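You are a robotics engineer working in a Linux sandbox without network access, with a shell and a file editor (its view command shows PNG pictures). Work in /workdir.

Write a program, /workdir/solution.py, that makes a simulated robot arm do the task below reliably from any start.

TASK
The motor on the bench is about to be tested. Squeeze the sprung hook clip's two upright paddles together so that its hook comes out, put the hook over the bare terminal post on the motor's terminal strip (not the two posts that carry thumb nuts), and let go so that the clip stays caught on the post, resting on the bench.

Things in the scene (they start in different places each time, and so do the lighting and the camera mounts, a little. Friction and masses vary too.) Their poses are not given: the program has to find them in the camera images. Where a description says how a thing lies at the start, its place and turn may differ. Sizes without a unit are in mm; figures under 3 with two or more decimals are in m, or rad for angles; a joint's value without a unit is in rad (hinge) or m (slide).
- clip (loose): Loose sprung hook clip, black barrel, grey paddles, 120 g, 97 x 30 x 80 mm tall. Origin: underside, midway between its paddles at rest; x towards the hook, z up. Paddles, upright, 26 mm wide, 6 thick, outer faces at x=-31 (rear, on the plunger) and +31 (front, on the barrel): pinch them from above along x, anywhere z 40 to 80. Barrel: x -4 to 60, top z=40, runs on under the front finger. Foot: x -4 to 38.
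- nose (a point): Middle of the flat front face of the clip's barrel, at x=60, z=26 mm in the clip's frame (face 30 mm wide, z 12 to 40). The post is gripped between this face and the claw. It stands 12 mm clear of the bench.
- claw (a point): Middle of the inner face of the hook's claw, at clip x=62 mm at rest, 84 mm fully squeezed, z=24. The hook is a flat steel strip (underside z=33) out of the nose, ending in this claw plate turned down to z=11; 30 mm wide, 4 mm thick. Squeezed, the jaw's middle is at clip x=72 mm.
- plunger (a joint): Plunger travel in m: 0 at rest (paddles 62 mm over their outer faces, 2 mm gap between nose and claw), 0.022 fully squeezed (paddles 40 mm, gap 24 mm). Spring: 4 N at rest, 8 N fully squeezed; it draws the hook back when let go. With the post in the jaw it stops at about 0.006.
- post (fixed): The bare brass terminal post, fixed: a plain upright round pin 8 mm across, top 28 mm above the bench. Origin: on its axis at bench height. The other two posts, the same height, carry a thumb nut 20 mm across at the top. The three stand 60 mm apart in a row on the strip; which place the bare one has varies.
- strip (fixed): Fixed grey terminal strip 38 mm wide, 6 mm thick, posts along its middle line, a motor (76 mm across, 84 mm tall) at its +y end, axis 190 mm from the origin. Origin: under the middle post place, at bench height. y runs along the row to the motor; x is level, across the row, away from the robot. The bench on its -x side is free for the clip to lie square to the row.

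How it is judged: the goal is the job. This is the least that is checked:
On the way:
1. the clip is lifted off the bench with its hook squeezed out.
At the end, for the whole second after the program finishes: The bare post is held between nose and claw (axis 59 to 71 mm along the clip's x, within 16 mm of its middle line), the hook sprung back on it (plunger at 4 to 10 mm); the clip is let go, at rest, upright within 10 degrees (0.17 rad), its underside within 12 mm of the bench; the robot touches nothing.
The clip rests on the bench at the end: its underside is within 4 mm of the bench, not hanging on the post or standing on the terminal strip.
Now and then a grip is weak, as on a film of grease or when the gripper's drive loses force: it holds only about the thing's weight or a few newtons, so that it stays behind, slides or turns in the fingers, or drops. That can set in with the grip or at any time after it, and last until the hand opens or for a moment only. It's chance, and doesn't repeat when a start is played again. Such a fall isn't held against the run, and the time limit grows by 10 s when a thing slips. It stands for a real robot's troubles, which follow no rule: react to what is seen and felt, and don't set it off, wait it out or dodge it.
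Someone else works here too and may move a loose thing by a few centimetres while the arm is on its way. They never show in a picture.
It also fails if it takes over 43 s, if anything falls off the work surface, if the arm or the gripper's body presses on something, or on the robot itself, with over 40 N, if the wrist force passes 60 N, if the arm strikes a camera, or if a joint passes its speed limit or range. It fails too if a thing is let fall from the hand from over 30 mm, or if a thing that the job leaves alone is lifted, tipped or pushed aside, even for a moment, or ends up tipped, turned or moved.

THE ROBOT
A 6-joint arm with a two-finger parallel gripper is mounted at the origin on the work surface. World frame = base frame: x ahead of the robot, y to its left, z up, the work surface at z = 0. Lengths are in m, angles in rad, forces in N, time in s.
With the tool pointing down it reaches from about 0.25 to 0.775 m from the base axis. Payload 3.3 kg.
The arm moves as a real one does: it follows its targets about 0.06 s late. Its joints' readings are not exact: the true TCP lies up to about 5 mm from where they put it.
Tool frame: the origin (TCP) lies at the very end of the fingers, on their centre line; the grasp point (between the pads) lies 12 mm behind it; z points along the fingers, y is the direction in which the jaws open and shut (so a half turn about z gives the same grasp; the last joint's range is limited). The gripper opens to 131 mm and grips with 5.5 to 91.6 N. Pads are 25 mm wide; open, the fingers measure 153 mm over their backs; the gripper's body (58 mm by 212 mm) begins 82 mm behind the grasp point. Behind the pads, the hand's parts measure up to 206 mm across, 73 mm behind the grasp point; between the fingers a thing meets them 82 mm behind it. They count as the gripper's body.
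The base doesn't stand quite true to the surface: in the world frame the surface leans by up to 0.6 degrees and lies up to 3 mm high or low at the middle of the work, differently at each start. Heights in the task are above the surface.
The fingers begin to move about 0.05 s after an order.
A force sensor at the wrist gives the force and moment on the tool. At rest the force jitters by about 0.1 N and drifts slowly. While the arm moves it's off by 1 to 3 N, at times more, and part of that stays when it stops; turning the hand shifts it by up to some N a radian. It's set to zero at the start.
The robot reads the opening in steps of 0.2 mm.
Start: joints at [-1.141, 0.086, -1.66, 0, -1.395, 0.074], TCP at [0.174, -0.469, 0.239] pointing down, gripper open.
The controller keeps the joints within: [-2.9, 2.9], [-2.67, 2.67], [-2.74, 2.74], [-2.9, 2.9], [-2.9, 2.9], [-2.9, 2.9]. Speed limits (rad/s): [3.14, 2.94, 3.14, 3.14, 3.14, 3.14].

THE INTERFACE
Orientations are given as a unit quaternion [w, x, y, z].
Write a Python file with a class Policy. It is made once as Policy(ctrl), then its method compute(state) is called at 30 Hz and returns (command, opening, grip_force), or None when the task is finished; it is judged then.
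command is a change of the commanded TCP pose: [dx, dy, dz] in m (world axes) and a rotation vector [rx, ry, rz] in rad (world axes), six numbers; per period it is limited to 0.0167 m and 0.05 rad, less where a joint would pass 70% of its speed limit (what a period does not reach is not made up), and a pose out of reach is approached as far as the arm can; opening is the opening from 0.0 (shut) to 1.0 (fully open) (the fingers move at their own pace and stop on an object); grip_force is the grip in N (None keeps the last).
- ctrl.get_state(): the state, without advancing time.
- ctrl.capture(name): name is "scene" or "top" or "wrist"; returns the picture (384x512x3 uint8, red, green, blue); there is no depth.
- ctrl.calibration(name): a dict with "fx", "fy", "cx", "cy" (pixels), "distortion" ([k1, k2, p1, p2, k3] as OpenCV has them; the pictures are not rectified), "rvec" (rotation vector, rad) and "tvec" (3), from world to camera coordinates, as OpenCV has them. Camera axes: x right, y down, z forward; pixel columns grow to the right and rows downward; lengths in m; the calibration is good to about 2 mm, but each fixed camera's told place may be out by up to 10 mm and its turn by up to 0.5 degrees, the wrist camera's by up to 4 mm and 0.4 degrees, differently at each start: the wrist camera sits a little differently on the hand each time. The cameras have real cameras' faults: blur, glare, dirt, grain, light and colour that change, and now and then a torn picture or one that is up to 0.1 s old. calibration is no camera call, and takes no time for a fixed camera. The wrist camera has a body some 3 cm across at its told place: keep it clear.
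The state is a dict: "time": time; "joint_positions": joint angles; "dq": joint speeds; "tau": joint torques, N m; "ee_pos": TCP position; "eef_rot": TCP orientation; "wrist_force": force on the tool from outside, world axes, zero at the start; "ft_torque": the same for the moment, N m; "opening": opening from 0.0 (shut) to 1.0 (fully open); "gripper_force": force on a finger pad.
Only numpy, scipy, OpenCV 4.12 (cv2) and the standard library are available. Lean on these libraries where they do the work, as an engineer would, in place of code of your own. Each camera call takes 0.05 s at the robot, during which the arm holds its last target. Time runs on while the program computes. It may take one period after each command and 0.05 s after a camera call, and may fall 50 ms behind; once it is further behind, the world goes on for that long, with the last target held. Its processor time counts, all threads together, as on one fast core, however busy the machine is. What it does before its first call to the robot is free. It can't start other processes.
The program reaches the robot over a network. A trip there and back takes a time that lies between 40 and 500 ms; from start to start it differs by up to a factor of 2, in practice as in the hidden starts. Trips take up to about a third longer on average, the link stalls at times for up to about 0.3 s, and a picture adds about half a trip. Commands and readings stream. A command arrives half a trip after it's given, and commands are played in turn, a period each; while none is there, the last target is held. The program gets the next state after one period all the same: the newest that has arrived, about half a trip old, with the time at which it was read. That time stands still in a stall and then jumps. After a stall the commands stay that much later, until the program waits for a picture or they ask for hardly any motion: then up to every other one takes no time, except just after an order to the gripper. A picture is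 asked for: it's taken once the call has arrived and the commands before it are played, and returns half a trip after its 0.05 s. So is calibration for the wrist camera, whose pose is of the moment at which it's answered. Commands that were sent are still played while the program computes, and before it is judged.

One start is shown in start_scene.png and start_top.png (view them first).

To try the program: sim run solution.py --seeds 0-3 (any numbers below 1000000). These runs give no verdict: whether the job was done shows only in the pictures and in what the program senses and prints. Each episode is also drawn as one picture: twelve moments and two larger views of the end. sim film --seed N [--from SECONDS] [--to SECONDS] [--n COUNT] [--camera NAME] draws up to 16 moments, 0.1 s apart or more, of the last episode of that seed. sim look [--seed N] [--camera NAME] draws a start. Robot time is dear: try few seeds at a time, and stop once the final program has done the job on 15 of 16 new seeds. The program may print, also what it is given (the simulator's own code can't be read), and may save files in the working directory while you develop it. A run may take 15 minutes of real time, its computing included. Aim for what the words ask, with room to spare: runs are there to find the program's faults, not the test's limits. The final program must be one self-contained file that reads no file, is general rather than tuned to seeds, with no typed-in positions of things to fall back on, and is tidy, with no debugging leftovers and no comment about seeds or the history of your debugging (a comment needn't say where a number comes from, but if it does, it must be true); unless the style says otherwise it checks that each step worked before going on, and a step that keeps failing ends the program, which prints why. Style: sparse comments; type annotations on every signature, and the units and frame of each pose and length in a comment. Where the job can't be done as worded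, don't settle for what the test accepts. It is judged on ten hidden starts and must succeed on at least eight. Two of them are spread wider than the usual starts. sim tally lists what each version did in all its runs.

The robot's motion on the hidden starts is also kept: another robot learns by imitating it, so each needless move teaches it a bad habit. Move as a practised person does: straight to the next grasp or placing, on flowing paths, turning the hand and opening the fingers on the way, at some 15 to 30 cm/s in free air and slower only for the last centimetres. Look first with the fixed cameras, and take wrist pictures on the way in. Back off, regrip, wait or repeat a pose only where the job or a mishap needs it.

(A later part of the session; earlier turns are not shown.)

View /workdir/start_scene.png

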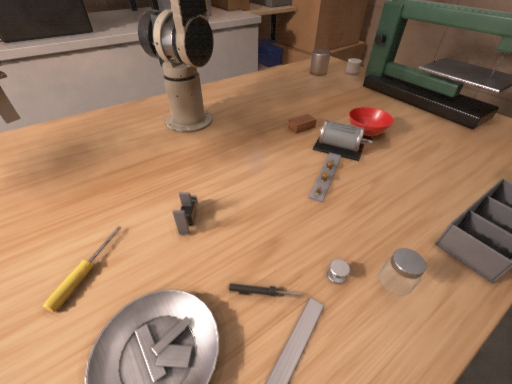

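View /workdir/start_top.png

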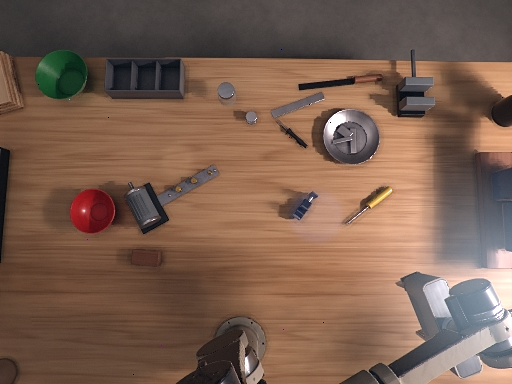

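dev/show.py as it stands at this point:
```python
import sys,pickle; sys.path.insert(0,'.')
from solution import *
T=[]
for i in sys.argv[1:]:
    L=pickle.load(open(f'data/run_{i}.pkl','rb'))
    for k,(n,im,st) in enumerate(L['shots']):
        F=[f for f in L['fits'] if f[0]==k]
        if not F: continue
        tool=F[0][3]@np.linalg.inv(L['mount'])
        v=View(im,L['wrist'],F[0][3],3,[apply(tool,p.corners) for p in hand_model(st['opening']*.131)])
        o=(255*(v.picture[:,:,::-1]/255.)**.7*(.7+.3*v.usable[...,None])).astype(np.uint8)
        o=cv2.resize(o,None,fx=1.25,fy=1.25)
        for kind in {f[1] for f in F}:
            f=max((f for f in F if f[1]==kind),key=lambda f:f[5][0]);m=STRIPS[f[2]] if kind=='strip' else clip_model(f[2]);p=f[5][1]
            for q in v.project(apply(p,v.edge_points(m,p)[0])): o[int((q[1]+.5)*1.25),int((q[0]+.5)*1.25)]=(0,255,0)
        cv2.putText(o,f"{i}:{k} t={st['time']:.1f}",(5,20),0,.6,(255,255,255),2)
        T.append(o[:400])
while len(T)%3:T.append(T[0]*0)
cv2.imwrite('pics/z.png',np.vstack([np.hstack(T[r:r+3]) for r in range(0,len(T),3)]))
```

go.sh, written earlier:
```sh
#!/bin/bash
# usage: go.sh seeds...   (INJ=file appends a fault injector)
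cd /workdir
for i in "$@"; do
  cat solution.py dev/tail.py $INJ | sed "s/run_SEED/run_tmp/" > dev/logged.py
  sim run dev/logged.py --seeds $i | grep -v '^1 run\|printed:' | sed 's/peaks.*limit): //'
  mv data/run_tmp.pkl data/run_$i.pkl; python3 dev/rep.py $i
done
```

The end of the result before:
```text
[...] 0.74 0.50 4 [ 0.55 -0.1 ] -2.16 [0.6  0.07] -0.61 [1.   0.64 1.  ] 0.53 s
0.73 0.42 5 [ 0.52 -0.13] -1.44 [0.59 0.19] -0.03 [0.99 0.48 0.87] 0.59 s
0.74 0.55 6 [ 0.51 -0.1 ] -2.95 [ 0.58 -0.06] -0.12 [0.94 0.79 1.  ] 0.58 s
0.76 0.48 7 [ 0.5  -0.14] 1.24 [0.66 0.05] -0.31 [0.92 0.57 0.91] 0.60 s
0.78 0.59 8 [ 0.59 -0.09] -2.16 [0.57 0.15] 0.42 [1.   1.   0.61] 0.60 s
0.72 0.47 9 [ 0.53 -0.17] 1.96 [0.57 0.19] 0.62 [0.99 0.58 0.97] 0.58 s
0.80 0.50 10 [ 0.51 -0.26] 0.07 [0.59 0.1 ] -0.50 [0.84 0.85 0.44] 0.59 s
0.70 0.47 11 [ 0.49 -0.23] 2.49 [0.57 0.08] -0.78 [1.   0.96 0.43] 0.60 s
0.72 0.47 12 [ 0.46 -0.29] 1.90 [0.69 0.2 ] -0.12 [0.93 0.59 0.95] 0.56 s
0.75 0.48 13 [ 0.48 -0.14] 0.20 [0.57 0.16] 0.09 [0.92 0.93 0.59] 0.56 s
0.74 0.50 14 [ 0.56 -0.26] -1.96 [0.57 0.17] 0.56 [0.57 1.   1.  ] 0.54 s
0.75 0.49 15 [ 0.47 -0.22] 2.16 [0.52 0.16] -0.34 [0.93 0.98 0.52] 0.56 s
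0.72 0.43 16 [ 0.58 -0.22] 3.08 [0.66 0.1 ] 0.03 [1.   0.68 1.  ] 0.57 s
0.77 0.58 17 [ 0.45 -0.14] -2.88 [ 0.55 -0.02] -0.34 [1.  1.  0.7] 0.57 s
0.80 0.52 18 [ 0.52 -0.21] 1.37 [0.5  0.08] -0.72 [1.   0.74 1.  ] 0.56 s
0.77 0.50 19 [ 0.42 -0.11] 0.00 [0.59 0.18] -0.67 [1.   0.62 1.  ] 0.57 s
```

```bash
cd /workdir; dev/go.sh 0 1 2 3; python3 dev/show.py 0 1 2 3
```

View /workdir/pics/z.png

```text
seed 0: ran (28.02 s, 3.05 s of it while the program computed)
  {'wrist_N': 10.57, 'joint_speed': 0.35}
    Giving up: the wrist camera does not find the clip.
seed 0 drawn, picture: /workdir/pics/film_24_0.png
   survey 0.79 0.55 0.38 0.39 0.39 0.39 moved [-4.8  1.4  0.5] 0deg side -1 nuts 0.63 0.91 0.05 touch [-9.4]
   fits | 2clip 0.45/0.34 | 3held 0.34 r-2 | 3held 0.34 r-2 | 3held 0.33 r-1 | 3held 0.38 r-20 | 3strip 0.43/0.29 | 4clip 0.28/0.24 | 5clip 0.30/0.25 | 8clip 0.00/0.00 | 9clip 0.00/0.00 | 12clip 0.00/0.00 | 13clip 0.00/0.00 | 16clip 0.00/0.00 | 17clip 0.00/0.00
   post in clip [62.3 -1.9  4.4]
seed 1: ran (12.2 s, 0.98 s of it while the program computed)
  {'wrist_N': 22.06, 'joint_speed': 0.34}
    The clip is caught on the bare post.
seed 1 drawn, picture: /workdir/pics/film_25_1.png
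   survey 0.74 0.50 moved [ 8.7 -5.6 -2.4] 1deg side 1 nuts 0.26 1.24 0.97 touch [-0.2]
   fits | 2clip 0.55/0.61 | 3held 0.52 r2 | 3held 0.52 r2 | 3held 0.44 r-3 | 3held 0.37 r-2 | 3strip 0.67/0.40 | 4clip 0.51/0.60
   post in clip [62.9 -1.4 -0.6]
seed 2: ran (13.37 s, 0.92 s of it while the program computed)
  {'wrist_N': 31.2, 'joint_speed': 0.56}; upsets: ['clip was moved 19 mm at 2.9 s']
    The clip is caught on the bare post.
seed 2 drawn, picture: /workdir/pics/film_26_2.png
   survey 0.75 0.45 moved [ 7.  -9.4 -4.4] -1deg side -1 nuts 0.97 1.25 0.29 touch [-1.6]
   fits | 2clip 0.50/0.57 | 3held 0.53 r-4 | 3held 0.53 r-4 | 3held 0.54 r-4 | 3held 0.43 r1 | 3strip 0.67/0.56 | 4clip 0.60/0.51
   post in clip [63.9  0.2 -0. ]
seed 3: ran (11.86 s, 0.87 s of it while the program computed)
  {'wrist_N': 19.73, 'joint_speed': 0.51}; upsets: ['clip was moved 25 mm at 2.3 s']
    The clip is caught on the bare post.
seed 3 drawn, picture: /workdir/pics/film_27_3.png
   survey 0.77 0.40 moved [-14.4  31.7  -3. ] -1deg side -1 nuts 0.32 1.00 0.99 touch [3.9]
   fits | 2clip 0.58/0.65 | 3held 0.57 r-3 | 3strip 0.64/0.35 | 4clip 0.64/0.55
   post in clip [65.6 -0.4 -3.4]
```

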